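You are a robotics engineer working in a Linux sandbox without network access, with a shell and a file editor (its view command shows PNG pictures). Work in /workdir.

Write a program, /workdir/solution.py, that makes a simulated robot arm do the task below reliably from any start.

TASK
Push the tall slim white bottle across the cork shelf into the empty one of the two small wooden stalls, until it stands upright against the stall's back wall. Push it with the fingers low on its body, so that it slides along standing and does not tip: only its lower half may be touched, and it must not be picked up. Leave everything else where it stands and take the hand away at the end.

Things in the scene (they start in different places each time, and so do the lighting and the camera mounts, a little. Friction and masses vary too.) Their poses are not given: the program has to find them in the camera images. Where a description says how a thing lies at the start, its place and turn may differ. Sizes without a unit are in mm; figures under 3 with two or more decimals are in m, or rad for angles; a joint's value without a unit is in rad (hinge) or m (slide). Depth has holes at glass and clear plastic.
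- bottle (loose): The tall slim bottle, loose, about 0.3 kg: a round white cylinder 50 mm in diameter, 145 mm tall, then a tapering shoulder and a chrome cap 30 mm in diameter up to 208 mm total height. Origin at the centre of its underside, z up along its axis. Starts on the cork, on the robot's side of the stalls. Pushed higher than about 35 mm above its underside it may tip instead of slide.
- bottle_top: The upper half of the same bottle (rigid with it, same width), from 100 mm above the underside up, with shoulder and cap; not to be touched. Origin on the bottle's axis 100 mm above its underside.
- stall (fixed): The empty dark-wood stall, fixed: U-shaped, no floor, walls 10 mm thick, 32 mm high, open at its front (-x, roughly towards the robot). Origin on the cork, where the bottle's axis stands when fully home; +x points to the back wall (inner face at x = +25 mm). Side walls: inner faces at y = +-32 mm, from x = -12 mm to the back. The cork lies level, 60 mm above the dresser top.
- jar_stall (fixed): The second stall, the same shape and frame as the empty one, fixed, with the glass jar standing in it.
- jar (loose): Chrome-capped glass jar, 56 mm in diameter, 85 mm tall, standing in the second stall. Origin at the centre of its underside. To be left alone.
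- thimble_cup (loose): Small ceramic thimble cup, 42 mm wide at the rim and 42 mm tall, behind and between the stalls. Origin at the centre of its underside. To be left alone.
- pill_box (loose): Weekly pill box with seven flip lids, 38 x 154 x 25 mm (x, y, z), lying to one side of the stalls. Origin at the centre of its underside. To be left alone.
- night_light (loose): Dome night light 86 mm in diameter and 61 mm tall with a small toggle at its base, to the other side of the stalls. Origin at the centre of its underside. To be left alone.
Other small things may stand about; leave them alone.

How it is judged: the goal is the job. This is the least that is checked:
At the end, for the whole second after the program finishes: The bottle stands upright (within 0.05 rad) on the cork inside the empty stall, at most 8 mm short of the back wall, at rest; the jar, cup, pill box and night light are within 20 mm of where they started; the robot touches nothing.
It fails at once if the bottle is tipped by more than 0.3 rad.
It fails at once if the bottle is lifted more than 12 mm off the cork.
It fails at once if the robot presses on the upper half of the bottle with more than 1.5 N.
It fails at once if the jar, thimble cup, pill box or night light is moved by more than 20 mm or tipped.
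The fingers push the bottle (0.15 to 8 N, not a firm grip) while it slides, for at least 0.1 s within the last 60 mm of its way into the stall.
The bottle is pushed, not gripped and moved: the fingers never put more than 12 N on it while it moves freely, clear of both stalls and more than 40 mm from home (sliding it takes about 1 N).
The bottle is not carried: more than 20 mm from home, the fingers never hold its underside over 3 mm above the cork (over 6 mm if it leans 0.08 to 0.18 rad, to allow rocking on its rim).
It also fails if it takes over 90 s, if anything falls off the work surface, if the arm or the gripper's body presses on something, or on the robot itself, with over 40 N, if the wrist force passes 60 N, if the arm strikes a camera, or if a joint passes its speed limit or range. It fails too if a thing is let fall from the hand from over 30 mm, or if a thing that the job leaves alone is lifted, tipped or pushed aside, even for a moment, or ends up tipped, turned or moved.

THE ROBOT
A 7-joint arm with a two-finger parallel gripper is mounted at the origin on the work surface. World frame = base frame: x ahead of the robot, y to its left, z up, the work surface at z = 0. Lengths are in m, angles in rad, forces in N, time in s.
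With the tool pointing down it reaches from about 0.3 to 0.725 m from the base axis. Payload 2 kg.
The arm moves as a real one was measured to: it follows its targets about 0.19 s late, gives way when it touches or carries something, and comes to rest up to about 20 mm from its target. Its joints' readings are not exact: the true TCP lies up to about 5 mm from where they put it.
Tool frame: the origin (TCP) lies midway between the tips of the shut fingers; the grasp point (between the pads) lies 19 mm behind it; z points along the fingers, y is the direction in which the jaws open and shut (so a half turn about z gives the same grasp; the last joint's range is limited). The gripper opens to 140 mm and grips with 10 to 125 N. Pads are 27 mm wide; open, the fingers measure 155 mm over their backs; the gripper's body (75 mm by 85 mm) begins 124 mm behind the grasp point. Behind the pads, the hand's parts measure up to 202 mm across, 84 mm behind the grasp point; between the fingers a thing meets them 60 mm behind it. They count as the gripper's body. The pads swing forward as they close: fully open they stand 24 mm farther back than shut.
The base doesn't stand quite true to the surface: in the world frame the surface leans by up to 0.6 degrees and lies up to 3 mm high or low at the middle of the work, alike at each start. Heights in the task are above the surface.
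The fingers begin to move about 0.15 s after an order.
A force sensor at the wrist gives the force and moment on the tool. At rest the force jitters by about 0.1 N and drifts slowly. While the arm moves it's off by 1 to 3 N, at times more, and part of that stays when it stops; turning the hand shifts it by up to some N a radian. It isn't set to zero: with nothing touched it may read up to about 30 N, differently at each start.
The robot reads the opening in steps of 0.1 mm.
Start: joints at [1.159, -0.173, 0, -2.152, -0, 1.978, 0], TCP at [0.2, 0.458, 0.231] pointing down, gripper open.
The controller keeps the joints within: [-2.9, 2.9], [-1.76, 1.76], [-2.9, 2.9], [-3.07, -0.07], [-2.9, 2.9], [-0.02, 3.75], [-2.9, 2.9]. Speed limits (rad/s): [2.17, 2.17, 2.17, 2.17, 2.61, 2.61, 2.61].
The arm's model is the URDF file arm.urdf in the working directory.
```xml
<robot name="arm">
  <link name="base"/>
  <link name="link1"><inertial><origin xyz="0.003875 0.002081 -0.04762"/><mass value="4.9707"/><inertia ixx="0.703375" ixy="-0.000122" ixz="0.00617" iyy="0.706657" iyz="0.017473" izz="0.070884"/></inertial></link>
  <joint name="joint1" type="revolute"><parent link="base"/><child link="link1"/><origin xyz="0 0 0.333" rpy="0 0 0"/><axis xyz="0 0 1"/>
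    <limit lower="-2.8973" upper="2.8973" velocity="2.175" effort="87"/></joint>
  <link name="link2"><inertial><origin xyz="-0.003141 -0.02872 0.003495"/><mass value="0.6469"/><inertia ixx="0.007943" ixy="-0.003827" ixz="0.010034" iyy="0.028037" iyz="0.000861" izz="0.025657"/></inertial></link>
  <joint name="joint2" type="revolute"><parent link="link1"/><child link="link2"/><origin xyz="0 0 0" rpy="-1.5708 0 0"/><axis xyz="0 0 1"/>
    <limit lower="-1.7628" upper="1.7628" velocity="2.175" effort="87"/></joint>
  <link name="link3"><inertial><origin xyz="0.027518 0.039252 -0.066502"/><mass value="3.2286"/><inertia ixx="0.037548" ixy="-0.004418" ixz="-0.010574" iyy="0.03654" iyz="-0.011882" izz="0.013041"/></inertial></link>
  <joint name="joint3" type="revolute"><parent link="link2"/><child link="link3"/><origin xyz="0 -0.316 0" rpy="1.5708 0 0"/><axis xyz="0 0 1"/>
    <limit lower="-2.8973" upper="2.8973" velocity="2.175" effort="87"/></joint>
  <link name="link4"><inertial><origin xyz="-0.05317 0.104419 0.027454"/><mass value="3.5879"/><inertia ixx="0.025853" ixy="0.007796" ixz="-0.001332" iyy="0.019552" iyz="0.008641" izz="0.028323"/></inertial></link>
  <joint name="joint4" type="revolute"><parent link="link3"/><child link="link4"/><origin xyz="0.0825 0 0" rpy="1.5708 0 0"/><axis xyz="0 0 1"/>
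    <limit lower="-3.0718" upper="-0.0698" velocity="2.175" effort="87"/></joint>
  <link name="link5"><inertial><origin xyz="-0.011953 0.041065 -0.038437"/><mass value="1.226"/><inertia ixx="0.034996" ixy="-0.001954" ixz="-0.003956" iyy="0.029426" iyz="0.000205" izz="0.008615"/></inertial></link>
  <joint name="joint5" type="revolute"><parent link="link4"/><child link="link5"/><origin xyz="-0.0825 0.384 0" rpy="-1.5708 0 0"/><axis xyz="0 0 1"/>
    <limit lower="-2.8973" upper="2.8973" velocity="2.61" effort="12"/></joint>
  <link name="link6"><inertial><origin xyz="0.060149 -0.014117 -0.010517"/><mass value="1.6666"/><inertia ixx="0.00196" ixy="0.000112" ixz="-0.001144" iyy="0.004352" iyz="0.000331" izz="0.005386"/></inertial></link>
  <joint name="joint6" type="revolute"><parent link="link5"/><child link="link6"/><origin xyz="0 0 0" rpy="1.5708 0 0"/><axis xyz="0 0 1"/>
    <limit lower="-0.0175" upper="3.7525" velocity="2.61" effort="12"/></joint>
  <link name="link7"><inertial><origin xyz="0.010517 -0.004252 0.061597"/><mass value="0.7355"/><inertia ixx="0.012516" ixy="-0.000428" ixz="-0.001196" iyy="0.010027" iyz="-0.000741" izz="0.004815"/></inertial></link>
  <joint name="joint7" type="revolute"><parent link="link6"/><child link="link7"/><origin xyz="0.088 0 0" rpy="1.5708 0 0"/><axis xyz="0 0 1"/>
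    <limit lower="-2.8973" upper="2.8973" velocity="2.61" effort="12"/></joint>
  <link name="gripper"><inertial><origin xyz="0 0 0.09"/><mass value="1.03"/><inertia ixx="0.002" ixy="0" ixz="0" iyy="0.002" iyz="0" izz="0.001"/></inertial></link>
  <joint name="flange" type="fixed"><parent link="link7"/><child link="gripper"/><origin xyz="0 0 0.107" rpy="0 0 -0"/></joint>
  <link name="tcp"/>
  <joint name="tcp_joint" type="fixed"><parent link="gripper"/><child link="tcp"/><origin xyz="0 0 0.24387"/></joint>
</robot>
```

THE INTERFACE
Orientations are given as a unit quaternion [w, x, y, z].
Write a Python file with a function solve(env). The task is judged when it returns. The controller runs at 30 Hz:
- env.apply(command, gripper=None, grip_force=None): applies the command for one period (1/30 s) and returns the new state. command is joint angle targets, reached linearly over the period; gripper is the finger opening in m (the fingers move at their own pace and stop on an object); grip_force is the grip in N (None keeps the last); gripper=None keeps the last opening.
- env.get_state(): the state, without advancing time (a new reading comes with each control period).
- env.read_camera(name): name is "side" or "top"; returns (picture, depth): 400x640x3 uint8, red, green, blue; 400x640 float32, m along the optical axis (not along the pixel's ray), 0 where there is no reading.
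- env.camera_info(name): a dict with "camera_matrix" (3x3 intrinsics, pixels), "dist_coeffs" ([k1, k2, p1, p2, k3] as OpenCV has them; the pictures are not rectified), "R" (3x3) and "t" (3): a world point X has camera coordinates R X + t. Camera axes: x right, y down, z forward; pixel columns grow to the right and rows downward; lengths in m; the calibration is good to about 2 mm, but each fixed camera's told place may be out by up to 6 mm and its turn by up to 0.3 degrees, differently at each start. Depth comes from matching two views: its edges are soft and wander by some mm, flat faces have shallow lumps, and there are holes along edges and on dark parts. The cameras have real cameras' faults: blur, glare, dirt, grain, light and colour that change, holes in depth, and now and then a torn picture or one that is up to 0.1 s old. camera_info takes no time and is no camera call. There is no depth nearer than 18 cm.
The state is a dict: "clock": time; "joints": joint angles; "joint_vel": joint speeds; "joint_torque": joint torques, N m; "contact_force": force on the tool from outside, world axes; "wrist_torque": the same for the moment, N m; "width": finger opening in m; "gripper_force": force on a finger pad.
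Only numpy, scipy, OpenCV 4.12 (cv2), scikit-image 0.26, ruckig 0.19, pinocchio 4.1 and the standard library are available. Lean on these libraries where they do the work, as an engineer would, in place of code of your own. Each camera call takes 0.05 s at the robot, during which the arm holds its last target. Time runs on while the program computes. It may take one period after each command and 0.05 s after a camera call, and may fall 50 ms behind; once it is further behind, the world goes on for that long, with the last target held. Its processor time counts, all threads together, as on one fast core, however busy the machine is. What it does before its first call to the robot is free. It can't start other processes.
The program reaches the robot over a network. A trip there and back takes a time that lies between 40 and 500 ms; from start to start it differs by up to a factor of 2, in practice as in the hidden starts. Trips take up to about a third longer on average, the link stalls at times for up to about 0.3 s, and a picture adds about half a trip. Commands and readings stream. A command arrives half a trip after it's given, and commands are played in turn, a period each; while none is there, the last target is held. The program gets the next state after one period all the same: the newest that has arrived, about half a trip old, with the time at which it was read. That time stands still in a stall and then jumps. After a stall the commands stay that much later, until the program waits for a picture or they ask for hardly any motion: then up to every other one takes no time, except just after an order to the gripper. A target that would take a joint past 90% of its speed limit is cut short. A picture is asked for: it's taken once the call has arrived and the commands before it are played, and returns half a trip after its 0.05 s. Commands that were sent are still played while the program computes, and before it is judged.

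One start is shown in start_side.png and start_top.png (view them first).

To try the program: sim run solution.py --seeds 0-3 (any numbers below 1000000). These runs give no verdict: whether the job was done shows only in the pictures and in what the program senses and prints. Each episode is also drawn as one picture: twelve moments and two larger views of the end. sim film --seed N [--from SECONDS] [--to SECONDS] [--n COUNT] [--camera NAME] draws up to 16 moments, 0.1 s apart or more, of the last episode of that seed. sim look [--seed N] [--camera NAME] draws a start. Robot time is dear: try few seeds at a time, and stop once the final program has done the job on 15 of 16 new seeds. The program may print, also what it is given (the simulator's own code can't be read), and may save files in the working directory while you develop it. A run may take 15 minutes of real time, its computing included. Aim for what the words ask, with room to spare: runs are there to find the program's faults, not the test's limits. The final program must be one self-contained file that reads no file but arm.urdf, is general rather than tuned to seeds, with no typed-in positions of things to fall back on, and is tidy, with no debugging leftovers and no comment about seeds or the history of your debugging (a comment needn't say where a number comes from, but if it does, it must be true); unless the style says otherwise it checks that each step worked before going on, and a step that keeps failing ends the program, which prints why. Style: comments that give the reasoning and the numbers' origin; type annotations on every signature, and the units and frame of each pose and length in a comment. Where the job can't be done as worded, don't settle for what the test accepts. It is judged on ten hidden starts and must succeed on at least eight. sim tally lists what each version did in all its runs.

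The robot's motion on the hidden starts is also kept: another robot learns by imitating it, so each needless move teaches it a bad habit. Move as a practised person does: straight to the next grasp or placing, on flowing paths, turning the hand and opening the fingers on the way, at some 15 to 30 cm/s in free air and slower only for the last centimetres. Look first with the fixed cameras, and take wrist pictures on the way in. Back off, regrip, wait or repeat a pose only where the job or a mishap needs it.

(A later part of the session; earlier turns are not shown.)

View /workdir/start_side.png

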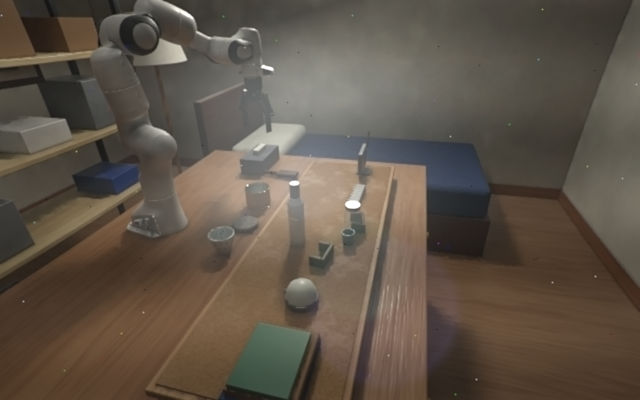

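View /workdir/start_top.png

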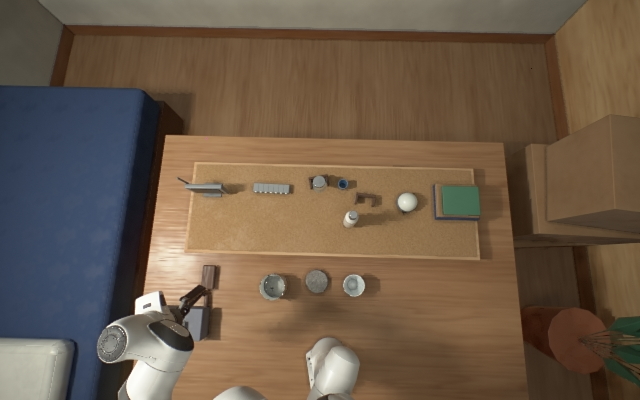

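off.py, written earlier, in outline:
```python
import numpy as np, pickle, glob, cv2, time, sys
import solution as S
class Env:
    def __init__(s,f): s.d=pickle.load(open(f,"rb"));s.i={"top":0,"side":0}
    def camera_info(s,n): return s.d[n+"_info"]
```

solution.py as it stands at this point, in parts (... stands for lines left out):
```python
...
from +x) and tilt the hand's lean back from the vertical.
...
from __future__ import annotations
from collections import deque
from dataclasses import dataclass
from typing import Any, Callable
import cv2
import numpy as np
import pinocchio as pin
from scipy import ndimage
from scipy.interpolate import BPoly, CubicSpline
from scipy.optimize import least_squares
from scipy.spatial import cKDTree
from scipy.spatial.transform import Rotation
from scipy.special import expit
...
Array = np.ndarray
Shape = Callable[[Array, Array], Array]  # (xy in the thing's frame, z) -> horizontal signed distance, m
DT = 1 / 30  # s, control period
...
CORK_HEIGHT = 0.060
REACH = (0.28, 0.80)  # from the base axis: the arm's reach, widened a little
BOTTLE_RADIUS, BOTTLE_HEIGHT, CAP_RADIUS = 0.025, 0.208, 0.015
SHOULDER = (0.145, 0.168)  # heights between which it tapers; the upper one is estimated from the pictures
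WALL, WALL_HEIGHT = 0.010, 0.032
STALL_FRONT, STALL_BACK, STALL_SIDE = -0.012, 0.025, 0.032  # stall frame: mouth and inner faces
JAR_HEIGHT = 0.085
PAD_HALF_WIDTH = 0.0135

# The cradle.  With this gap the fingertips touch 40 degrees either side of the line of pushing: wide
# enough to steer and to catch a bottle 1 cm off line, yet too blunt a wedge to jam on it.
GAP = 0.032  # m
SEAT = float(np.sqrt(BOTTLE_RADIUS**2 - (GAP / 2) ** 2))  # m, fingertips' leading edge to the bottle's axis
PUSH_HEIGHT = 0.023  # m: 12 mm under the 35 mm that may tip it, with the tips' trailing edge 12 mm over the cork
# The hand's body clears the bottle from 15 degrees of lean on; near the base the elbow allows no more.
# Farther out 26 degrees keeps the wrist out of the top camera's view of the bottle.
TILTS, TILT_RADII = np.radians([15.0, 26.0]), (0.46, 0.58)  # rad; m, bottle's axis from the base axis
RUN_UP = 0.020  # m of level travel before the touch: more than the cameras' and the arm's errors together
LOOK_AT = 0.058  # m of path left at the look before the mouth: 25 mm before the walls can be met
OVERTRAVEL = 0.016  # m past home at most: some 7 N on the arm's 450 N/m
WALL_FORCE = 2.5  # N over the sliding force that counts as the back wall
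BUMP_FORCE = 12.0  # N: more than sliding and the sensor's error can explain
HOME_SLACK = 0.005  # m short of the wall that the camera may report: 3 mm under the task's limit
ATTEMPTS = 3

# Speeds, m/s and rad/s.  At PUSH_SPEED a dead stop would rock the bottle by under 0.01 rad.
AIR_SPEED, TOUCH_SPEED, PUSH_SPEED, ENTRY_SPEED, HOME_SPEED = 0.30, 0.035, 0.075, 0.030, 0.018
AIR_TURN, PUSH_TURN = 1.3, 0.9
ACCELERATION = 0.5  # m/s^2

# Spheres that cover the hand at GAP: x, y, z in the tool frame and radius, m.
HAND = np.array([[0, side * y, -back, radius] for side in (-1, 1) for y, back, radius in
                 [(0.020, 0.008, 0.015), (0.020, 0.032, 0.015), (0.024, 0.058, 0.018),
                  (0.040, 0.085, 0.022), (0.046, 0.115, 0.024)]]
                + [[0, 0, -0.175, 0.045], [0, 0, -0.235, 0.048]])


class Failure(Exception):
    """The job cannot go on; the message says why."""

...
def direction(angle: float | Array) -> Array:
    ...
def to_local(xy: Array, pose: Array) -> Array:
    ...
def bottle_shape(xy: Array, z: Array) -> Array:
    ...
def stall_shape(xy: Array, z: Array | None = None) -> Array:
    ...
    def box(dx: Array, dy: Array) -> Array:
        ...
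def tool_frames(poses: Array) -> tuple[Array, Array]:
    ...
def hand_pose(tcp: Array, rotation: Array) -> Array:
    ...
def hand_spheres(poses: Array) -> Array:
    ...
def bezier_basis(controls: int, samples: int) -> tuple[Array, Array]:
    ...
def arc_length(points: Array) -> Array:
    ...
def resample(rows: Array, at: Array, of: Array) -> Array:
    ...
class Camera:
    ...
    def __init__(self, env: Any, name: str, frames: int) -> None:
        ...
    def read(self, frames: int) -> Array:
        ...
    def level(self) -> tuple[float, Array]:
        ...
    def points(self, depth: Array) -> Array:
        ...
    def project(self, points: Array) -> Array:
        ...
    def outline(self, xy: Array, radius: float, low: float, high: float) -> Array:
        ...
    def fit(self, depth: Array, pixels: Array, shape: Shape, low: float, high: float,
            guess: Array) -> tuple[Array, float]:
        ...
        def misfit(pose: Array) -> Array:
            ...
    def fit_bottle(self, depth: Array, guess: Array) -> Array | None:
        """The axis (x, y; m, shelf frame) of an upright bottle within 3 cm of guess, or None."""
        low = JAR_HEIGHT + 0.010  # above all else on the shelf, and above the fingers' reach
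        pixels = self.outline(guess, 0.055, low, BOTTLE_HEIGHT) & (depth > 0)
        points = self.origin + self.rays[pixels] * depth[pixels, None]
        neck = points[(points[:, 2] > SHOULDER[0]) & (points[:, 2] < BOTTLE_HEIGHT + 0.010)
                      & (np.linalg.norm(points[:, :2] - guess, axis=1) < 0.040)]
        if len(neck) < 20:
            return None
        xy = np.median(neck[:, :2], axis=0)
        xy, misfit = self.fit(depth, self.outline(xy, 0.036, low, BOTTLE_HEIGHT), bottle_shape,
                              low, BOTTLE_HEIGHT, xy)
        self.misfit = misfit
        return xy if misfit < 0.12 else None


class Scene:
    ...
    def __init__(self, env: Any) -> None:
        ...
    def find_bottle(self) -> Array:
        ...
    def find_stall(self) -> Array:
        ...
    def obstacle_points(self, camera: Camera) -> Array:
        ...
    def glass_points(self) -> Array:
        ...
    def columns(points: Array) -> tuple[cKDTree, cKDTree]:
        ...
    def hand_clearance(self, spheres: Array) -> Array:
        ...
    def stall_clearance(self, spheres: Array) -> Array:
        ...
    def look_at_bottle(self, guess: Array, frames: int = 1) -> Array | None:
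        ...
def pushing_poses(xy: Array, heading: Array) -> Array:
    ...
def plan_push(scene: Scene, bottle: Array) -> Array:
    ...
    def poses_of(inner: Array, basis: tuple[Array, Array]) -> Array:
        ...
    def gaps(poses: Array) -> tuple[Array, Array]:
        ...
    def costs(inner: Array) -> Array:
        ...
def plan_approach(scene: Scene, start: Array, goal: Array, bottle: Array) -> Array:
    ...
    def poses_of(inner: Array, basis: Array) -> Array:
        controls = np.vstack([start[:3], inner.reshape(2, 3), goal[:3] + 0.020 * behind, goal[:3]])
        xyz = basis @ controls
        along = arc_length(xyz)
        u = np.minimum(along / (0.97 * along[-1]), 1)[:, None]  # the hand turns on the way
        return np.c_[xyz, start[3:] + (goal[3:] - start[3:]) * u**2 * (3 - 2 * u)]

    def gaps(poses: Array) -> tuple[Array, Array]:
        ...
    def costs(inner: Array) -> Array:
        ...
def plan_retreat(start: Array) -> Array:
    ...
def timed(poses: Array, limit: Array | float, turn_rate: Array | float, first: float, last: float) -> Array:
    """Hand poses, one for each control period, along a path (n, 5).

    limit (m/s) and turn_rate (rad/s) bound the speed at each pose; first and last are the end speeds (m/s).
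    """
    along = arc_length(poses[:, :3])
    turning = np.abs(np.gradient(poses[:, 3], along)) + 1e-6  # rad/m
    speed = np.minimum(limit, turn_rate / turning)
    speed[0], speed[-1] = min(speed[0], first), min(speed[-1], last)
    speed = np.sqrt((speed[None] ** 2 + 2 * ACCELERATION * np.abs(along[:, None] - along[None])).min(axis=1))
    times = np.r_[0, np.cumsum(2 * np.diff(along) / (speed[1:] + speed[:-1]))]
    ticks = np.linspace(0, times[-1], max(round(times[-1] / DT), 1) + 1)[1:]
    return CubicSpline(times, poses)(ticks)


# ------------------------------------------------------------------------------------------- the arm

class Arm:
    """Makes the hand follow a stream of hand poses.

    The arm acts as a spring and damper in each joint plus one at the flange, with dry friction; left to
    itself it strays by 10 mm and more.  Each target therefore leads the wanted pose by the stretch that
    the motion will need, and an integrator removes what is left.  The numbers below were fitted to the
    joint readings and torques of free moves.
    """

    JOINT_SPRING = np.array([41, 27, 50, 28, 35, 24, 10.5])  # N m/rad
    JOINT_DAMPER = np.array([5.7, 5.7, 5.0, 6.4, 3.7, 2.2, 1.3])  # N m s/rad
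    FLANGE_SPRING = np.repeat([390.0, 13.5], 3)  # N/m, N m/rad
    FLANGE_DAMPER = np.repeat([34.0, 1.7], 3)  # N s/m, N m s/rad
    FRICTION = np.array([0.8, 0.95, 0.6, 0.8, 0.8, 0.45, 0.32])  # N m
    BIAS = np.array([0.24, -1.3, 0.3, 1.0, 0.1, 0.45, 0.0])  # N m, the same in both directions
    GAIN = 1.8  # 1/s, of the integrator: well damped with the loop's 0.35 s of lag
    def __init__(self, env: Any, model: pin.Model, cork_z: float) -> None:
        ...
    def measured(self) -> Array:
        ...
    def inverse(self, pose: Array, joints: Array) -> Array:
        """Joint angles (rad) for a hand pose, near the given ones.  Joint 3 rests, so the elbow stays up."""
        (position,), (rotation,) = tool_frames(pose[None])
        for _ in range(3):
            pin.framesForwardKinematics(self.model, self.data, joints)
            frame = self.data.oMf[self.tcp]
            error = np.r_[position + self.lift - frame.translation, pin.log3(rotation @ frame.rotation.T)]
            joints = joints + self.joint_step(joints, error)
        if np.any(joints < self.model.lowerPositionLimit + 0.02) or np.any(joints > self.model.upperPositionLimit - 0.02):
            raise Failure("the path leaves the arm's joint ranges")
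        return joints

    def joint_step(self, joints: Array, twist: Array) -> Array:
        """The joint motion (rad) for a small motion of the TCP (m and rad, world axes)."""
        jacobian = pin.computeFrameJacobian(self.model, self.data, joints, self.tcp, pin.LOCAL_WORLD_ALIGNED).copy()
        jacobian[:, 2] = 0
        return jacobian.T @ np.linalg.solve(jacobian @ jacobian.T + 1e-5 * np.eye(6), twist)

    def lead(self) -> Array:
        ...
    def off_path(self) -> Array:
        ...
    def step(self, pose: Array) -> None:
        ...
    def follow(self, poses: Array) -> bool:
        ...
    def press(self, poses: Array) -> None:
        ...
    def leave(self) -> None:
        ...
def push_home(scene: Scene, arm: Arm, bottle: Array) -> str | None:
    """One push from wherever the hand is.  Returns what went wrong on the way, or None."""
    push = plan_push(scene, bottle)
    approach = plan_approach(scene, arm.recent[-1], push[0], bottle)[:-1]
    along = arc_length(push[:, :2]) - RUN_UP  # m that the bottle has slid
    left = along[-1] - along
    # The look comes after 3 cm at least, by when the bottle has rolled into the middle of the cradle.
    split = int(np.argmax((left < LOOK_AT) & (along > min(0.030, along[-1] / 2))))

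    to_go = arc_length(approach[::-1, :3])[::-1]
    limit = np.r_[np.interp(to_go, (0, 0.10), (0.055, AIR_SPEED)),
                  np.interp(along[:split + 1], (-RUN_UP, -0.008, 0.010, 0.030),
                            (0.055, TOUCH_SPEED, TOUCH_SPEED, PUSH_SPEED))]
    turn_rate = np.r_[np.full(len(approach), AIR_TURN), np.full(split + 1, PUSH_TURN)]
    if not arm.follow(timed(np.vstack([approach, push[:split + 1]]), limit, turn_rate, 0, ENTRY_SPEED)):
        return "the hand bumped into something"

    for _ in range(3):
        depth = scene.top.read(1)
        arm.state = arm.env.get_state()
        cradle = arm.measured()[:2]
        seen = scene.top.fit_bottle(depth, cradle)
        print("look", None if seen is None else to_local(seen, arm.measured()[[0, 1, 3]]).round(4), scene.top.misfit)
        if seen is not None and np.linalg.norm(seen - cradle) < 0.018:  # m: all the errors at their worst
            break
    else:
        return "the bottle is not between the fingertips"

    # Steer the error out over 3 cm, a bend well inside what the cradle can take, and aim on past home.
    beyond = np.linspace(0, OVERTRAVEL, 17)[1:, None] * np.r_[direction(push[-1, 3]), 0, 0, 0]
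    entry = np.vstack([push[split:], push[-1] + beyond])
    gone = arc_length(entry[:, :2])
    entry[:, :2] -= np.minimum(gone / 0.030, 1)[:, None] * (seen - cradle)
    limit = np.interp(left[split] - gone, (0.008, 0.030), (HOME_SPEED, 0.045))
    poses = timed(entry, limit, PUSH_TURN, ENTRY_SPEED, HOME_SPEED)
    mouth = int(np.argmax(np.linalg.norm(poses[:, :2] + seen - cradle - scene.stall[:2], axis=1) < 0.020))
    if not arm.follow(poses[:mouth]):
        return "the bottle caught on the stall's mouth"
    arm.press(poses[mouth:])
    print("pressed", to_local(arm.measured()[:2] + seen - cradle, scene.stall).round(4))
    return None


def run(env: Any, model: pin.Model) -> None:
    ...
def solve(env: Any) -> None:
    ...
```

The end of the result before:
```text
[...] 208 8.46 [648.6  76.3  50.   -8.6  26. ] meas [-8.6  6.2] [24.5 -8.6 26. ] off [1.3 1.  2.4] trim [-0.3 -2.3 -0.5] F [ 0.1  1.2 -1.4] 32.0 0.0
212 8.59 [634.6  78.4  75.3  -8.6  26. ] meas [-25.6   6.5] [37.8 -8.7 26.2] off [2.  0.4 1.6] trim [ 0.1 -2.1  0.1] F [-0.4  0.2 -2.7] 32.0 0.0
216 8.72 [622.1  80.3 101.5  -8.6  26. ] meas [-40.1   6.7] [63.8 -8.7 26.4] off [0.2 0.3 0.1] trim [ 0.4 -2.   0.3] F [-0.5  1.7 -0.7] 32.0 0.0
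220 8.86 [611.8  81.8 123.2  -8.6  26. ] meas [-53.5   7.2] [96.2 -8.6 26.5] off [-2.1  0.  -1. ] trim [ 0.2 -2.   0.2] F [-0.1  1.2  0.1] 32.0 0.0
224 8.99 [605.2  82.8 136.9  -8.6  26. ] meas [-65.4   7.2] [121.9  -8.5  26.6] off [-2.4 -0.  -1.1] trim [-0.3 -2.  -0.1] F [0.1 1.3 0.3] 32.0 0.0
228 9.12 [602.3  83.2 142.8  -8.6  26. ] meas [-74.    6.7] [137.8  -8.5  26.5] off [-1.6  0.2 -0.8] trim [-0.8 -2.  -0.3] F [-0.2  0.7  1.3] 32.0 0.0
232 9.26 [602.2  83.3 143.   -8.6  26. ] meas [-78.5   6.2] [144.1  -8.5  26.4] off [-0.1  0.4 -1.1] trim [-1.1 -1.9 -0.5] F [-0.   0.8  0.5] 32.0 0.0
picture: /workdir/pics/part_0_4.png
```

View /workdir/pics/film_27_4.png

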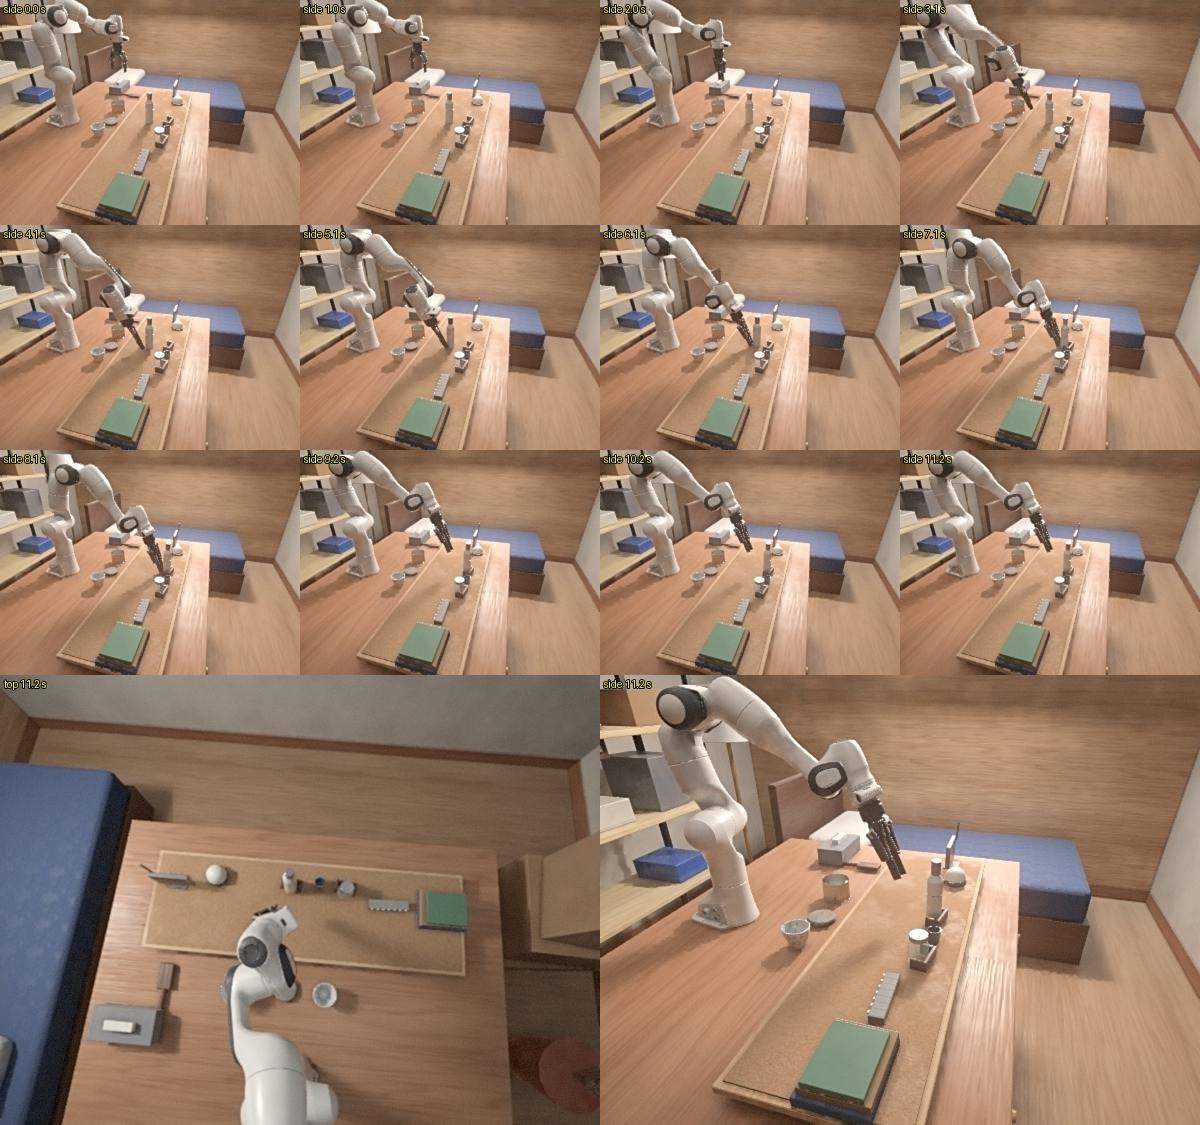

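```bash
cd /workdir; cat solution.py > hand.py; cat >> hand.py <<'E'

def solve(env):
    import pickle
    arm=Arm(env,pin.buildModelFromUrdf("arm.urdf"),0.06);a=arm.recent[-1];out=[]
    for way in ([[.45,.2,.3,1.2,0],[.55,-.1,.32,1.2,0],[.55,-.4,.25,1.2,0]],[[.55,-.401,.251,0.4,0],[.55,-.402,.252,-0.4,0]]):
        w=np.vstack([arm.recent[-1],way]);p=bezier_basis(len(w),100)[0]@w
        arm.follow(timed(p,.3,1.2,0,0));arm.follow([arm.recent[-1]]*10)
        out.append((env.read_camera("side"),tool_frames(arm.measured()[None]),env.camera_info("side")))
    pickle.dump(out,open("data/hand.pkl","wb"))
E
sim run hand.py --seeds 3 | head -3; cat > v6.py <<'E'
import pickle,numpy as np,cv2,solution as S
T=[]
for k,((im,dep),(p,R),I) in enumerate(pickle.load(open("data/hand.pkl","rb"))):
    p=p[0]+[0,0,.06];R=R[0];a,z=np.meshgrid(np.arange(-.1,.1,.0004),np.arange(-.33,.03,.0004))
    X=p+a[...,None]*R[:,1-k]+z[...,None]*R[:,2]
    u=cv2.projectPoints(X.reshape(-1,3),cv2.Rodrigues(I["R"])[0],I["t"],I["camera_matrix"],I["dist_coeffs"])[0].reshape(*a.shape,2).astype("f")
    o=cv2.remap(im[...,::-1].copy(),u,None,cv2.INTER_CUBIC);o=(255*(o/255)**.6).astype(np.uint8)
    for h in S.HAND: cv2.circle(o,(int((h[1-k]+.1)/.0004),int((h[2]+.33)/.0004)),int(h[3]/.0004),(0,255,0))
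    T.append(o)
cv2.imwrite("pics/b.png",np.hstack(T))
d=pickle.load(open("data/r_570_39.pkl","rb"));V=np.array([l["s"]["joint_vel"] for l in d["L"]]);print(abs(V).max(0),abs(V).argmax(0))
E
python3 v6.py
```

View /workdir/pics/b.png

```text
seed 3: ran (7.6 s)
  peaks (forces smoothed over 0.04 s; joint_speed as a share of its limit): {'wrist_N': 1.43, 'joint_speed': 0.56}
seed 3 drawn, picture: /workdir/pics/film_28_3.png
[0.81166395 0.81702941 0.00960023 0.73051491 1.92717469 0.68919182
 2.12470876] [ 43  63 200  25 143 129 144]
```

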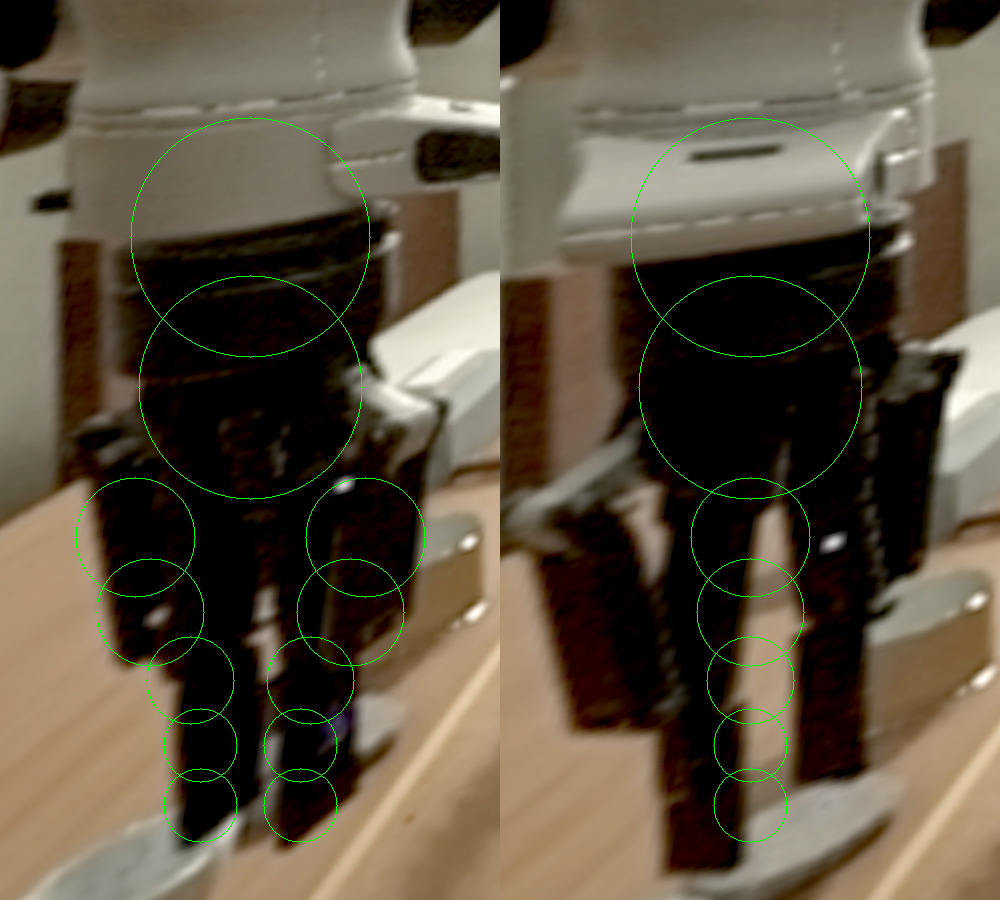

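```bash
cd /workdir; python3 - <<'E'
s=open("solution.py").read()
s=s.replace("""        jacobian[:, 2] = 0
        return jacobian.T @ np.linalg.solve(jacobian @ jacobian.T + 1e-5 * np.eye(6), twist)""","""        weighted = jacobian * self.MOBILITY
        return weighted.T @ np.linalg.solve(weighted @ jacobian.T + 1e-6 * np.eye(6), twist)""")
s=s.replace("    GAIN = 1.8","    MOBILITY = np.ones(7)\n    GAIN = 1.8")
s=s.replace("  Joint 3 rests, so the elbow stays up.","")
open("solution.py","w").write(s)
E
cat > kin.py <<'E'
from off import *
import pinocchio as pin
np.set_printoptions(precision=2)
model=pin.buildModelFromUrdf("arm.urdf")
q0=np.array([1.159,-.173,0,-2.155,0,1.978,0])
class E2:
    def get_state(s): return dict(joints=q0,contact_force=np.zeros(3))
import os
if os.path.exists("/tmp/plans.pkl"): plans=pickle.load(open("/tmp/plans.pkl","rb"))
else:
  plans=[]
  for f in fs:
    sc=S.Scene(Env(f));P=S.plan_push(sc,sc.bottle);A=S.plan_approach(sc,S.Arm(E2(),model,.058).recent[-1],P[0],sc.bottle)[:-1]
    tg=S.arc_length(A[::-1,:3])[::-1]
    T=S.timed(np.vstack([A,P]),np.r_[np.interp(tg,(0,.1),(.055,.3)),np.full(len(P),.075)],np.r_[np.full(len(A),1.3),np.full(len(P),.9)],0,0)
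    plans.append(np.vstack([T,S.timed(S.plan_retreat(T[-1]),.22,1.3,0,0)]))
  pickle.dump(plans,open("/tmp/plans.pkl","wb"))
for mob in([1,1,0,1,1,1,1],[1,1,1,1,1,1,1],[1,1,1,1,.3,1,1],[1,1,1,1,.1,1,1],[1,1,1,1,.02,1,1]):
    S.Arm.MOBILITY=np.array(mob,float);R=[];lo=[];hi=[]
    for T in plans:
        a=S.Arm(E2(),model,.058);Q=[q0]
        try:
            for p in T: Q.append(a.inverse(p,Q[-1]))
        except S.Failure: print("fail",len(R),Q[-1])
        Q=np.array(Q);R.append(abs(np.diff(Q,axis=0)).max(0)*30/model.velocityLimit);lo.append(Q.min(0));hi.append(Q.max(0))
    print(mob,"\n",np.max(R,0),np.max(R,1),"\n",np.min(lo,0),np.max(hi,0))
E
rm -f /tmp/plans.pkl; OMP_NUM_THREADS=1 python3 kin.py
```

```text
[1, 1, 0, 1, 1, 1, 1] 
 [0.6  0.55 0.   0.58 1.65 0.28 1.78] [1.47 1.72 0.75 1.78 1.07 1.57 1.04 1.22 0.35 1.59 0.34 0.84 1.65 1.43 1.6  1.67 0.34 1.28 1.09 1.23 1.6  1.5  1.44 1.59] 
 [-0.52 -1.03  0.   -3.   -0.85  1.83 -2.46] [ 1.16  0.55  0.   -1.59  0.85  3.11  2.24]
fail 0 [ 2.86 -0.13 -2.67 -2.47 -0.42  3.03  0.38]
fail 5 [ 2.87  0.31 -2.67 -2.55 -0.04  2.71  0.38]
fail 6 [ 2.88  0.25 -2.59 -2.54  0.11  2.77  0.11]
fail 13 [ 2.87 -0.19 -2.78 -2.35 -0.72  2.92  0.85]
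fail 20 [ 2.87  0.14 -2.54 -2.51 -0.39  2.76  0.86]
fail 23 [ 2.88  0.28 -2.61 -2.55 -0.12  2.72  0.54]
[1, 1, 1, 1, 1, 1, 1] 
 [1.61 0.85 1.59 0.59 2.03 0.34 1.81] [1.11 1.15 0.63 1.81 1.   1.38 0.84 2.03 1.22 1.63 0.44 0.77 1.71 0.98 1.52 1.71 0.34 0.89 0.99 1.2  1.31 1.51 1.17 1.46] 
 [-0.54 -1.14 -2.78 -2.99 -0.9   1.8  -1.94] [ 2.88  0.68  0.41 -1.59  0.96  3.11  2.24]
fail 0 [ 2.79 -0.12 -2.6  -2.5  -0.15  3.05  0.04]
fail 5 [ 2.83 -0.08 -2.76 -2.53 -0.43  3.04  0.45]
fail 6 [ 2.83 -0.16 -2.66 -2.44 -0.27  3.03  0.16]
fail 7 [ 2.88 -0.08 -2.68 -2.53 -0.46  3.04  0.46]
fail 12 [ 2.88 -0.13 -2.72 -2.41 -0.8   2.9   1.03]
fail 13 [ 2.88 -0.14 -2.8  -2.46 -0.34  3.03  0.31]
fail 20 [ 2.85 -0.07 -2.68 -2.54 -0.48  3.04  0.5 ]
fail 23 [ 2.87 -0.09 -2.76 -2.51 -0.52  3.03  0.56]
[1, 1, 1, 1, 0.3, 1, 1] 
 [2.53 0.9  2.53 0.59 2.55 0.46 1.9 ] [1.29 1.19 2.18 1.72 1.44 1.63 1.06 1.86 1.32 1.55 0.34 2.55 2.29 1.22 1.4  1.64 0.34 1.06 0.92 1.07 1.6  1.33 2.53 1.89] 
 [-2.54 -1.09 -2.8  -3.   -0.88  1.84 -2.04] [ 2.88  0.45  2.35 -1.6   0.86  3.11  2.27]
fail 0 [ 2.76 -0.11 -2.56 -2.51 -0.06  3.05 -0.07]
fail 2 [-2.87 -0.13  2.76 -2.46 -0.22  3.03  0.38]
fail 5 [ 2.74 -0.06 -2.65 -2.56 -0.14  3.07  0.09]
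fail 6 [ 2.84 -0.15 -2.65 -2.46 -0.1   3.04 -0.04]
fail 7 [ 2.77 -0.05 -2.56 -2.58 -0.13  3.08  0.08]
fail 9 [-2.87  0.33  2.75 -2.64 -0.13  2.75 -0.07]
fail 11 [-2.86 -0.1   2.73 -2.51 -0.2   3.05  0.33]
fail 12 [ 2.77 -0.04 -2.64 -2.59 -0.28  3.07  0.27]
fail 13 [ 2.76 -0.13 -2.68 -2.48 -0.12  3.05  0.01]
fail 17 [ 2.87  0.23 -2.62 -2.56 -0.2   2.77  0.61]
fail 20 [ 2.81 -0.06 -2.62 -2.57 -0.18  3.07  0.14]
fail 21 [-2.77 -0.04  2.59 -2.59 -0.06  3.08  0.11]
fail 22 [-2.84 -0.1   2.72 -2.5  -0.24  3.04  0.38]
fail 23 [ 2.78 -0.06 -2.66 -2.57 -0.15  3.07  0.11]
[1, 1, 1, 1, 0.1, 1, 1] 
 [6.02 0.87 6.11 0.59 2.91 0.37 2.19] [1.71 1.22 0.99 3.08 1.18 2.37 1.32 2.45 2.03 6.11 0.62 1.29 3.21 1.64 1.34 1.76 0.34 5.51 1.73 3.25 2.36 2.23 1.6  2.6 ] 
 [-2.87 -1.06 -2.68 -3.   -0.92  1.86 -2.13] [ 2.87  0.57  2.76 -1.6   0.43  3.11  2.35]
fail 0 [ 2.82 -0.11 -2.61 -2.51 -0.02  3.06 -0.1 ]
fail 2 [-2.82 -0.15  2.72 -2.45 -0.05  3.03  0.2 ]
fail 4 [-2.76 -0.11  2.62 -2.51 -0.07  3.05  0.2 ]
fail 5 [ 2.68 -0.06 -2.59 -2.57 -0.03  3.08 -0.04]
fail 6 [ 2.82 -0.14 -2.63 -2.46 -0.02  3.04 -0.14]
fail 7 [ 2.73 -0.05 -2.51 -2.59 -0.03  3.08 -0.03]
fail 8 [ 2.82  0.36 -2.88 -2.64  0.2   2.71 -0.14]
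fail 9 [-2.87 -0.02  2.84 -2.61  0.19  3.08 -0.19]
fail 11 [-2.86 -0.11  2.74 -2.5  -0.05  3.05  0.16]
fail 12 [ 2.59 -0.03 -2.44 -2.61 -0.04  3.09 -0.  ]
fail 13 [ 2.73 -0.12 -2.64 -2.49 -0.03  3.05 -0.1 ]
fail 14 [-2.6  -0.05  2.5  -2.58 -0.06  3.08  0.13]
fail 17 [ 2.81  0.16 -2.58 -2.55 -0.3   2.82  0.68]
fail 18 [-2.81 -0.14  2.64 -2.47 -0.06  3.04  0.23]
fail 19 [-2.71 -0.09  2.56 -2.53 -0.07  3.06  0.2 ]
fail 20 [ 2.82 -0.05 -2.62 -2.58 -0.04  3.08 -0.01]
fail 21 [-2.72 -0.04  2.54 -2.6  -0.04  3.08  0.1 ]
fail 22 [-2.88 -0.11  2.78 -2.5  -0.05  3.05  0.15]
fail 23 [ 2.76 -0.06 -2.62 -2.58 -0.03  3.08 -0.03]
[1, 1, 1, 1, 0.02, 1, 1] 
 [8.72 0.48 8.81 0.58 1.41 0.29 1.37] [2.11 1.88 1.2  5.21 2.   3.46 1.57 3.64 8.81 6.81 3.63 1.64 5.35 1.93 3.25 4.37 2.26 3.47 1.76 2.47 3.72 4.71 2.32 3.95] 
 [-2.88 -1.05 -2.88 -3.   -0.5   1.87 -2.2 ] [ 2.82  0.36  2.84 -1.61  0.41  3.11  1.99]
```

```bash
cd /workdir; cat > kin2.py <<'E'
exec(open("kin.py").read().split("for mob")[0])
S.Arm.MOBILITY=np.array([1,1,0,1,1,1,1.])
for tl,rr in(((15,26),(.46,.58)),((15,20),(.5,.62)),((15,22),(.56,.66)),((15,15),(.5,.6)),((17,17),(.5,.6))):
    R=[];hi=[];lo=[]
    for T in plans:
        T=T.copy();r=np.hypot(T[:,0],T[:,1]);i0=np.argmax(T[:,2]<.0231);new=np.radians(np.interp(r,rr,tl));T[:i0,4]*=new[i0]/T[i0,4];T[i0:,4]=new[i0:]
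        a=S.Arm(E2(),model,.058);Q=[q0]
        try:
            for p in T: Q.append(a.inverse(p,Q[-1]))
        except S.Failure: print("fail",len(R),Q[-1])
        Q=np.array(Q);R.append(abs(np.diff(Q,axis=0)).max(0)*30/model.velocityLimit);lo.append(Q.min(0));hi.append(Q.max(0))
    print(tl,rr,"\n",np.max(R,0),np.max(R,1),"\n",np.min(lo,0),np.max(hi,0))
E
OMP_NUM_THREADS=1 python3 kin2.py
```

```text
(15, 26) (0.46, 0.58) 
 [0.6  0.55 0.   0.58 1.65 0.34 1.78] [1.47 1.72 0.75 1.78 1.07 1.57 1.04 1.22 0.36 1.59 0.34 0.84 1.65 1.43 1.6  1.67 0.34 1.28 1.09 1.23 1.6  1.5  1.44 1.59] 
 [-0.52 -1.03  0.   -3.   -0.85  1.83 -2.46] [ 1.16  0.55  0.   -1.59  0.85  3.11  2.24]
(15, 20) (0.5, 0.62) 
 [0.59 0.55 0.   0.52 0.49 0.26 0.82] [0.79 0.8  0.47 0.78 0.73 0.82 0.68 0.62 0.31 0.78 0.34 0.54 0.81 0.78 0.82 0.77 0.34 0.61 0.75 0.79 0.82 0.79 0.79 0.82] 
 [-0.48 -1.03  0.   -3.   -0.53  1.97 -2.39] [ 1.16  0.45  0.   -1.73  0.53  2.88  2.15]
(15, 22) (0.56, 0.66) 
 [0.59 0.55 0.   0.51 0.57 0.28 0.88] [0.86 0.74 0.53 0.71 0.68 0.81 0.68 0.6  0.31 0.72 0.34 0.5  0.77 0.88 0.78 0.69 0.34 0.57 0.76 0.75 0.79 0.73 0.86 0.8 ] 
 [-0.48 -1.03  0.   -3.   -0.57  1.98 -2.38] [ 1.16  0.43  0.   -1.75  0.51  2.91  2.13]
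(15, 15) (0.5, 0.6) 
 [0.59 0.55 0.   0.5  0.27 0.26 0.63] [0.6  0.62 0.45 0.63 0.59 0.61 0.57 0.46 0.31 0.62 0.34 0.45 0.61 0.59 0.61 0.62 0.34 0.46 0.59 0.6  0.61 0.62 0.6  0.61] 
 [-0.48 -1.03  0.   -3.   -0.41  1.98 -2.36] [ 1.16  0.41  0.   -1.78  0.42  2.79  2.09]
(17, 17) (0.5, 0.6) 
 [0.61 0.56 0.   0.51 0.35 0.28 0.7 ] [0.66 0.69 0.48 0.7  0.64 0.67 0.59 0.51 0.32 0.69 0.35 0.47 0.68 0.65 0.67 0.7  0.35 0.51 0.65 0.67 0.67 0.68 0.66 0.68] 
 [-0.5  -1.06  0.   -3.04 -0.48  1.98 -2.38] [ 1.16  0.44  0.   -1.75  0.48  2.85  2.12]
```

```bash
cd /workdir; python3 - <<'E'
s=open("solution.py").read()
def R(a,b):
    global s
    assert a in s,a
    s=s.replace(a,b)
R("""        weighted = jacobian * self.MOBILITY
        return weighted.T @ np.linalg.solve(weighted @ jacobian.T + 1e-6 * np.eye(6), twist)""","""        jacobian[:, 2] = 0  # joint 3 rests, so the elbow stays up
        return jacobian.T @ np.linalg.solve(jacobian @ jacobian.T + 1e-6 * np.eye(6), twist)""")
R("    MOBILITY = np.ones(7)\n","")
R(s[s.index("PUSH_HEIGHT = "):s.index("RUN_UP =")],'''PUSH_HEIGHT = 0.022  # m: 13 mm under the 35 mm that may tip it, with the tips' trailing edge 13 mm over the cork
# Some 13 degrees of lean keep the hand's body off the bottle, and near the base the elbow allows no more.
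# Farther out, 20 degrees open the top camera's view; much more would line joint 7 up with joint 5.
TILTS, TILT_RADII = np.radians([13.0, 20.0]), (0.44, 0.60)  # rad; m, bottle's axis from the base axis
''')
R("LOOK_AT = 0.058  # m of path left at the look before the mouth: 25 mm before the walls can be met",
  "LOOK_AT = 0.052  # m of path left at the look before the mouth\nSTEER = 0.025  # m in which an error is then steered out: done before a bottle 1 cm off line could meet a wall")
R("AIR_SPEED, TOUCH_SPEED, PUSH_SPEED, ENTRY_SPEED, HOME_SPEED = 0.30, 0.035, 0.075, 0.030, 0.018\nAIR_TURN, PUSH_TURN = 1.3, 0.9",
  "AIR_SPEED, TOUCH_SPEED, PUSH_SPEED, LOOK_SPEED, ENTRY_SPEED, HOME_SPEED = 0.30, 0.035, 0.080, 0.015, 0.045, 0.020\nAIR_TURN, PUSH_TURN, LOOK_TURN = 1.2, 0.7, 0.25")
R("""    limit = np.r_[np.interp(to_go, (0, 0.10), (0.055, AIR_SPEED)),
                  np.interp(along[:split + 1], (-RUN_UP, -0.008, 0.010, 0.030),
                            (0.055, TOUCH_SPEED, TOUCH_SPEED, PUSH_SPEED))]
    turn_rate = np.r_[np.full(len(approach), AIR_TURN), np.full(split + 1, PUSH_TURN)]
    if not arm.follow(timed(np.vstack([approach, push[:split + 1]]), limit, turn_rate, 0, ENTRY_SPEED)):
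""","""    # The last target is held during a picture, so the hand eases down to a creep for it.
    to_look = along[split] - along[:split + 1]
    sliding = np.minimum(np.interp(along[:split + 1], (-RUN_UP, -0.008, 0.008, 0.025),
                                   (0.06, TOUCH_SPEED, TOUCH_SPEED, PUSH_SPEED)),
                         np.interp(to_look, (0, 0.015), (LOOK_SPEED, PUSH_SPEED)))
    limit = np.r_[np.interp(to_go, (0, 0.10), (0.06, AIR_SPEED)), sliding]
    turn_rate = np.r_[np.full(len(approach), AIR_TURN), np.interp(to_look, (0, 0.005), (LOOK_TURN, PUSH_TURN))]
    if not arm.follow(timed(np.vstack([approach, push[:split + 1]]), limit, turn_rate, 0, LOOK_SPEED)):
""")
R("# Steer the error out over 3 cm, a bend well inside what the cradle can take, and aim on past home.","# Steer the error out, in a bend well inside the cradle's 40 degrees, and aim on past home.")
R("gone / 0.030","gone / STEER")
R("(HOME_SPEED, 0.045))\n    poses = timed(entry, limit, PUSH_TURN, ENTRY_SPEED, HOME_SPEED)","(HOME_SPEED, ENTRY_SPEED))\n    poses = timed(entry, limit, PUSH_TURN, LOOK_SPEED, HOME_SPEED)")
R("goal[:3] + 0.020 * behind","goal[:3] + 0.040 * behind")
R("""                  (0.040, 0.085, 0.022), (0.046, 0.115, 0.024)]]""","""                  (0.038, 0.085, 0.021), (0.044, 0.115, 0.022), (0.045, 0.150, 0.024)]]""")
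R("""        xy, misfit = self.fit(depth, self.outline(xy, 0.036, low, BOTTLE_HEIGHT), bottle_shape,
                              low, BOTTLE_HEIGHT, xy)
""","""        # Whatever is seen well above the cap is the arm: leave it out, with its soft edge.
        arm = (depth > 0) & (self.origin[2] + self.rays[..., 2] * depth > BOTTLE_HEIGHT + 0.025)
        pixels = self.outline(xy, 0.036, low, BOTTLE_HEIGHT) & (cv2.dilate(arm.astype(np.uint8), np.ones((3, 3))) == 0)
        xy, misfit = self.fit(depth, pixels, bottle_shape, low, BOTTLE_HEIGHT, xy)
""")
open("solution.py","w").write(s)
E
cat > lookpics.py <<'E'
import pickle,glob,os,sys,numpy as np,cv2
fs=sorted(glob.glob("data/r_*.pkl"),key=os.path.getmtime)[-int(sys.argv[1]):];T=[]
for f in fs:
    d=pickle.load(open(f,"rb"));I=d["info"]["top"];p=I["camera_matrix"]@(I["R"]@np.r_[d["stall"][:2],.09]+I["t"]);u,v=(p[:2]/p[2]).astype(int)
    t=np.hstack([cv2.resize(d["P"][k][2][0][v-30:v+45,u-30:u+30,::-1],None,fx=4,fy=4,interpolation=cv2.INTER_CUBIC) for k in(4,-1)]);cv2.putText(t,f[7:-4],(5,15),0,.5,(255,255,255));T.append(t)
while len(T)%4:T.append(T[0]*0)
cv2.imwrite("pics/b.png",np.vstack([np.hstack(T[i:i+4]) for i in range(0,len(T),4)]))
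E
cat solution.py tail.py > dev.py; sim run dev.py --seeds 0-3 | grep -v drawn; python3 lookpics.py 4
```

View /workdir/pics/b.png

```text
seed 0: stopped at 1.47 s: the program stopped with an error, or used up its computing time (1.47 s, 0.79 s of it while the program computed)
  peaks (forces smoothed over 0.04 s; joint_speed as a share of its limit): {'wrist_N': 0.03, 'joint_speed': 0.0}
  printed:
    Traceback (most recent call last):
      File "/workdir/dev.py", line 704, in solve
        print(tag,"stall",sc.stall.round(3),"cork %.4f t0 %.2f"%(sc.cork_z,L[0]["s"]["clock"]),"z %.1f..%.1f off %.1f"%(z.min(),z.max(),o.max()),"q4 %.2f"%min(l["s"]["joints"][3] for l in L))
                                                                           ~^^^
    IndexError: list index out of range
    Stopped: there is no free way from the bottle to the stall.
seed 1: ran (13.27 s, 0.43 s of it while the program computed)
  peaks (forces smoothed over 0.04 s; joint_speed as a share of its limit): {'wrist_N': 6.07, 'joint_speed': 0.71}
  printed:
    look [-0.0077 -0.0007] 0.028914858817996977
    pressed [-0.0014 -0.0014]
    Done: by the top camera the bottle stands 1.4 mm short of the back wall and 3.1 mm off the stall's axis.
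    550_61 stall [ 0.625 -0.102  0.172] cork 0.0565 t0 1.02 z 20.6..24.0 off 3.4 q4 -2.57
seed 2: ran (11.86 s, 0.44 s of it while the program computed)
  peaks (forces smoothed over 0.04 s; joint_speed as a share of its limit): {'wrist_N': 6.72, 'joint_speed': 0.63}
  printed:
    look [-0.0006  0.002 ] 0.02892720920266835
    pressed [-0.001 -0.001]
    Done: by the top camera the bottle stands -0.5 mm short of the back wall and -0.6 mm off the stall's axis.
    569_46 stall [ 0.679  0.151 -0.123] cork 0.0583 t0 1.01 z 21.1..23.1 off 4.0 q4 -2.77
seed 3: ran (12.63 s, 0.59 s of it while the program computed)
  peaks (forces smoothed over 0.04 s; joint_speed as a share of its limit): {'wrist_N': 6.49, 'joint_speed': 0.52}
  printed:
    look [-0.0037 -0.0012] 0.032096743809663056
    pressed [ 0.0013 -0.0004]
    Done: by the top camera the bottle stands -0.5 mm short of the back wall and 0.5 mm off the stall's axis.
    490_29 stall [ 0.706 -0.083  0.002] cork 0.0570 t0 1.27 z 21.7..23.0 off 2.1 q4 -2.76
4 run
Traceback (most recent call last):
  File "/workdir/lookpics.py", line 5, in <module>
    t=np.hstack([cv2.resize(d["P"][k][2][0][v-30:v+45,u-30:u+30,::-1],None,fx=4,fy=4,interpolation=cv2.INTER_CUBIC) for k in(4,-1)]);cv2.putText(t,f[7:-4],(5,15),0,.5,(255,255,255));T.append(t)
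                            ~~~~~~^^^
IndexError: list index out of range
```

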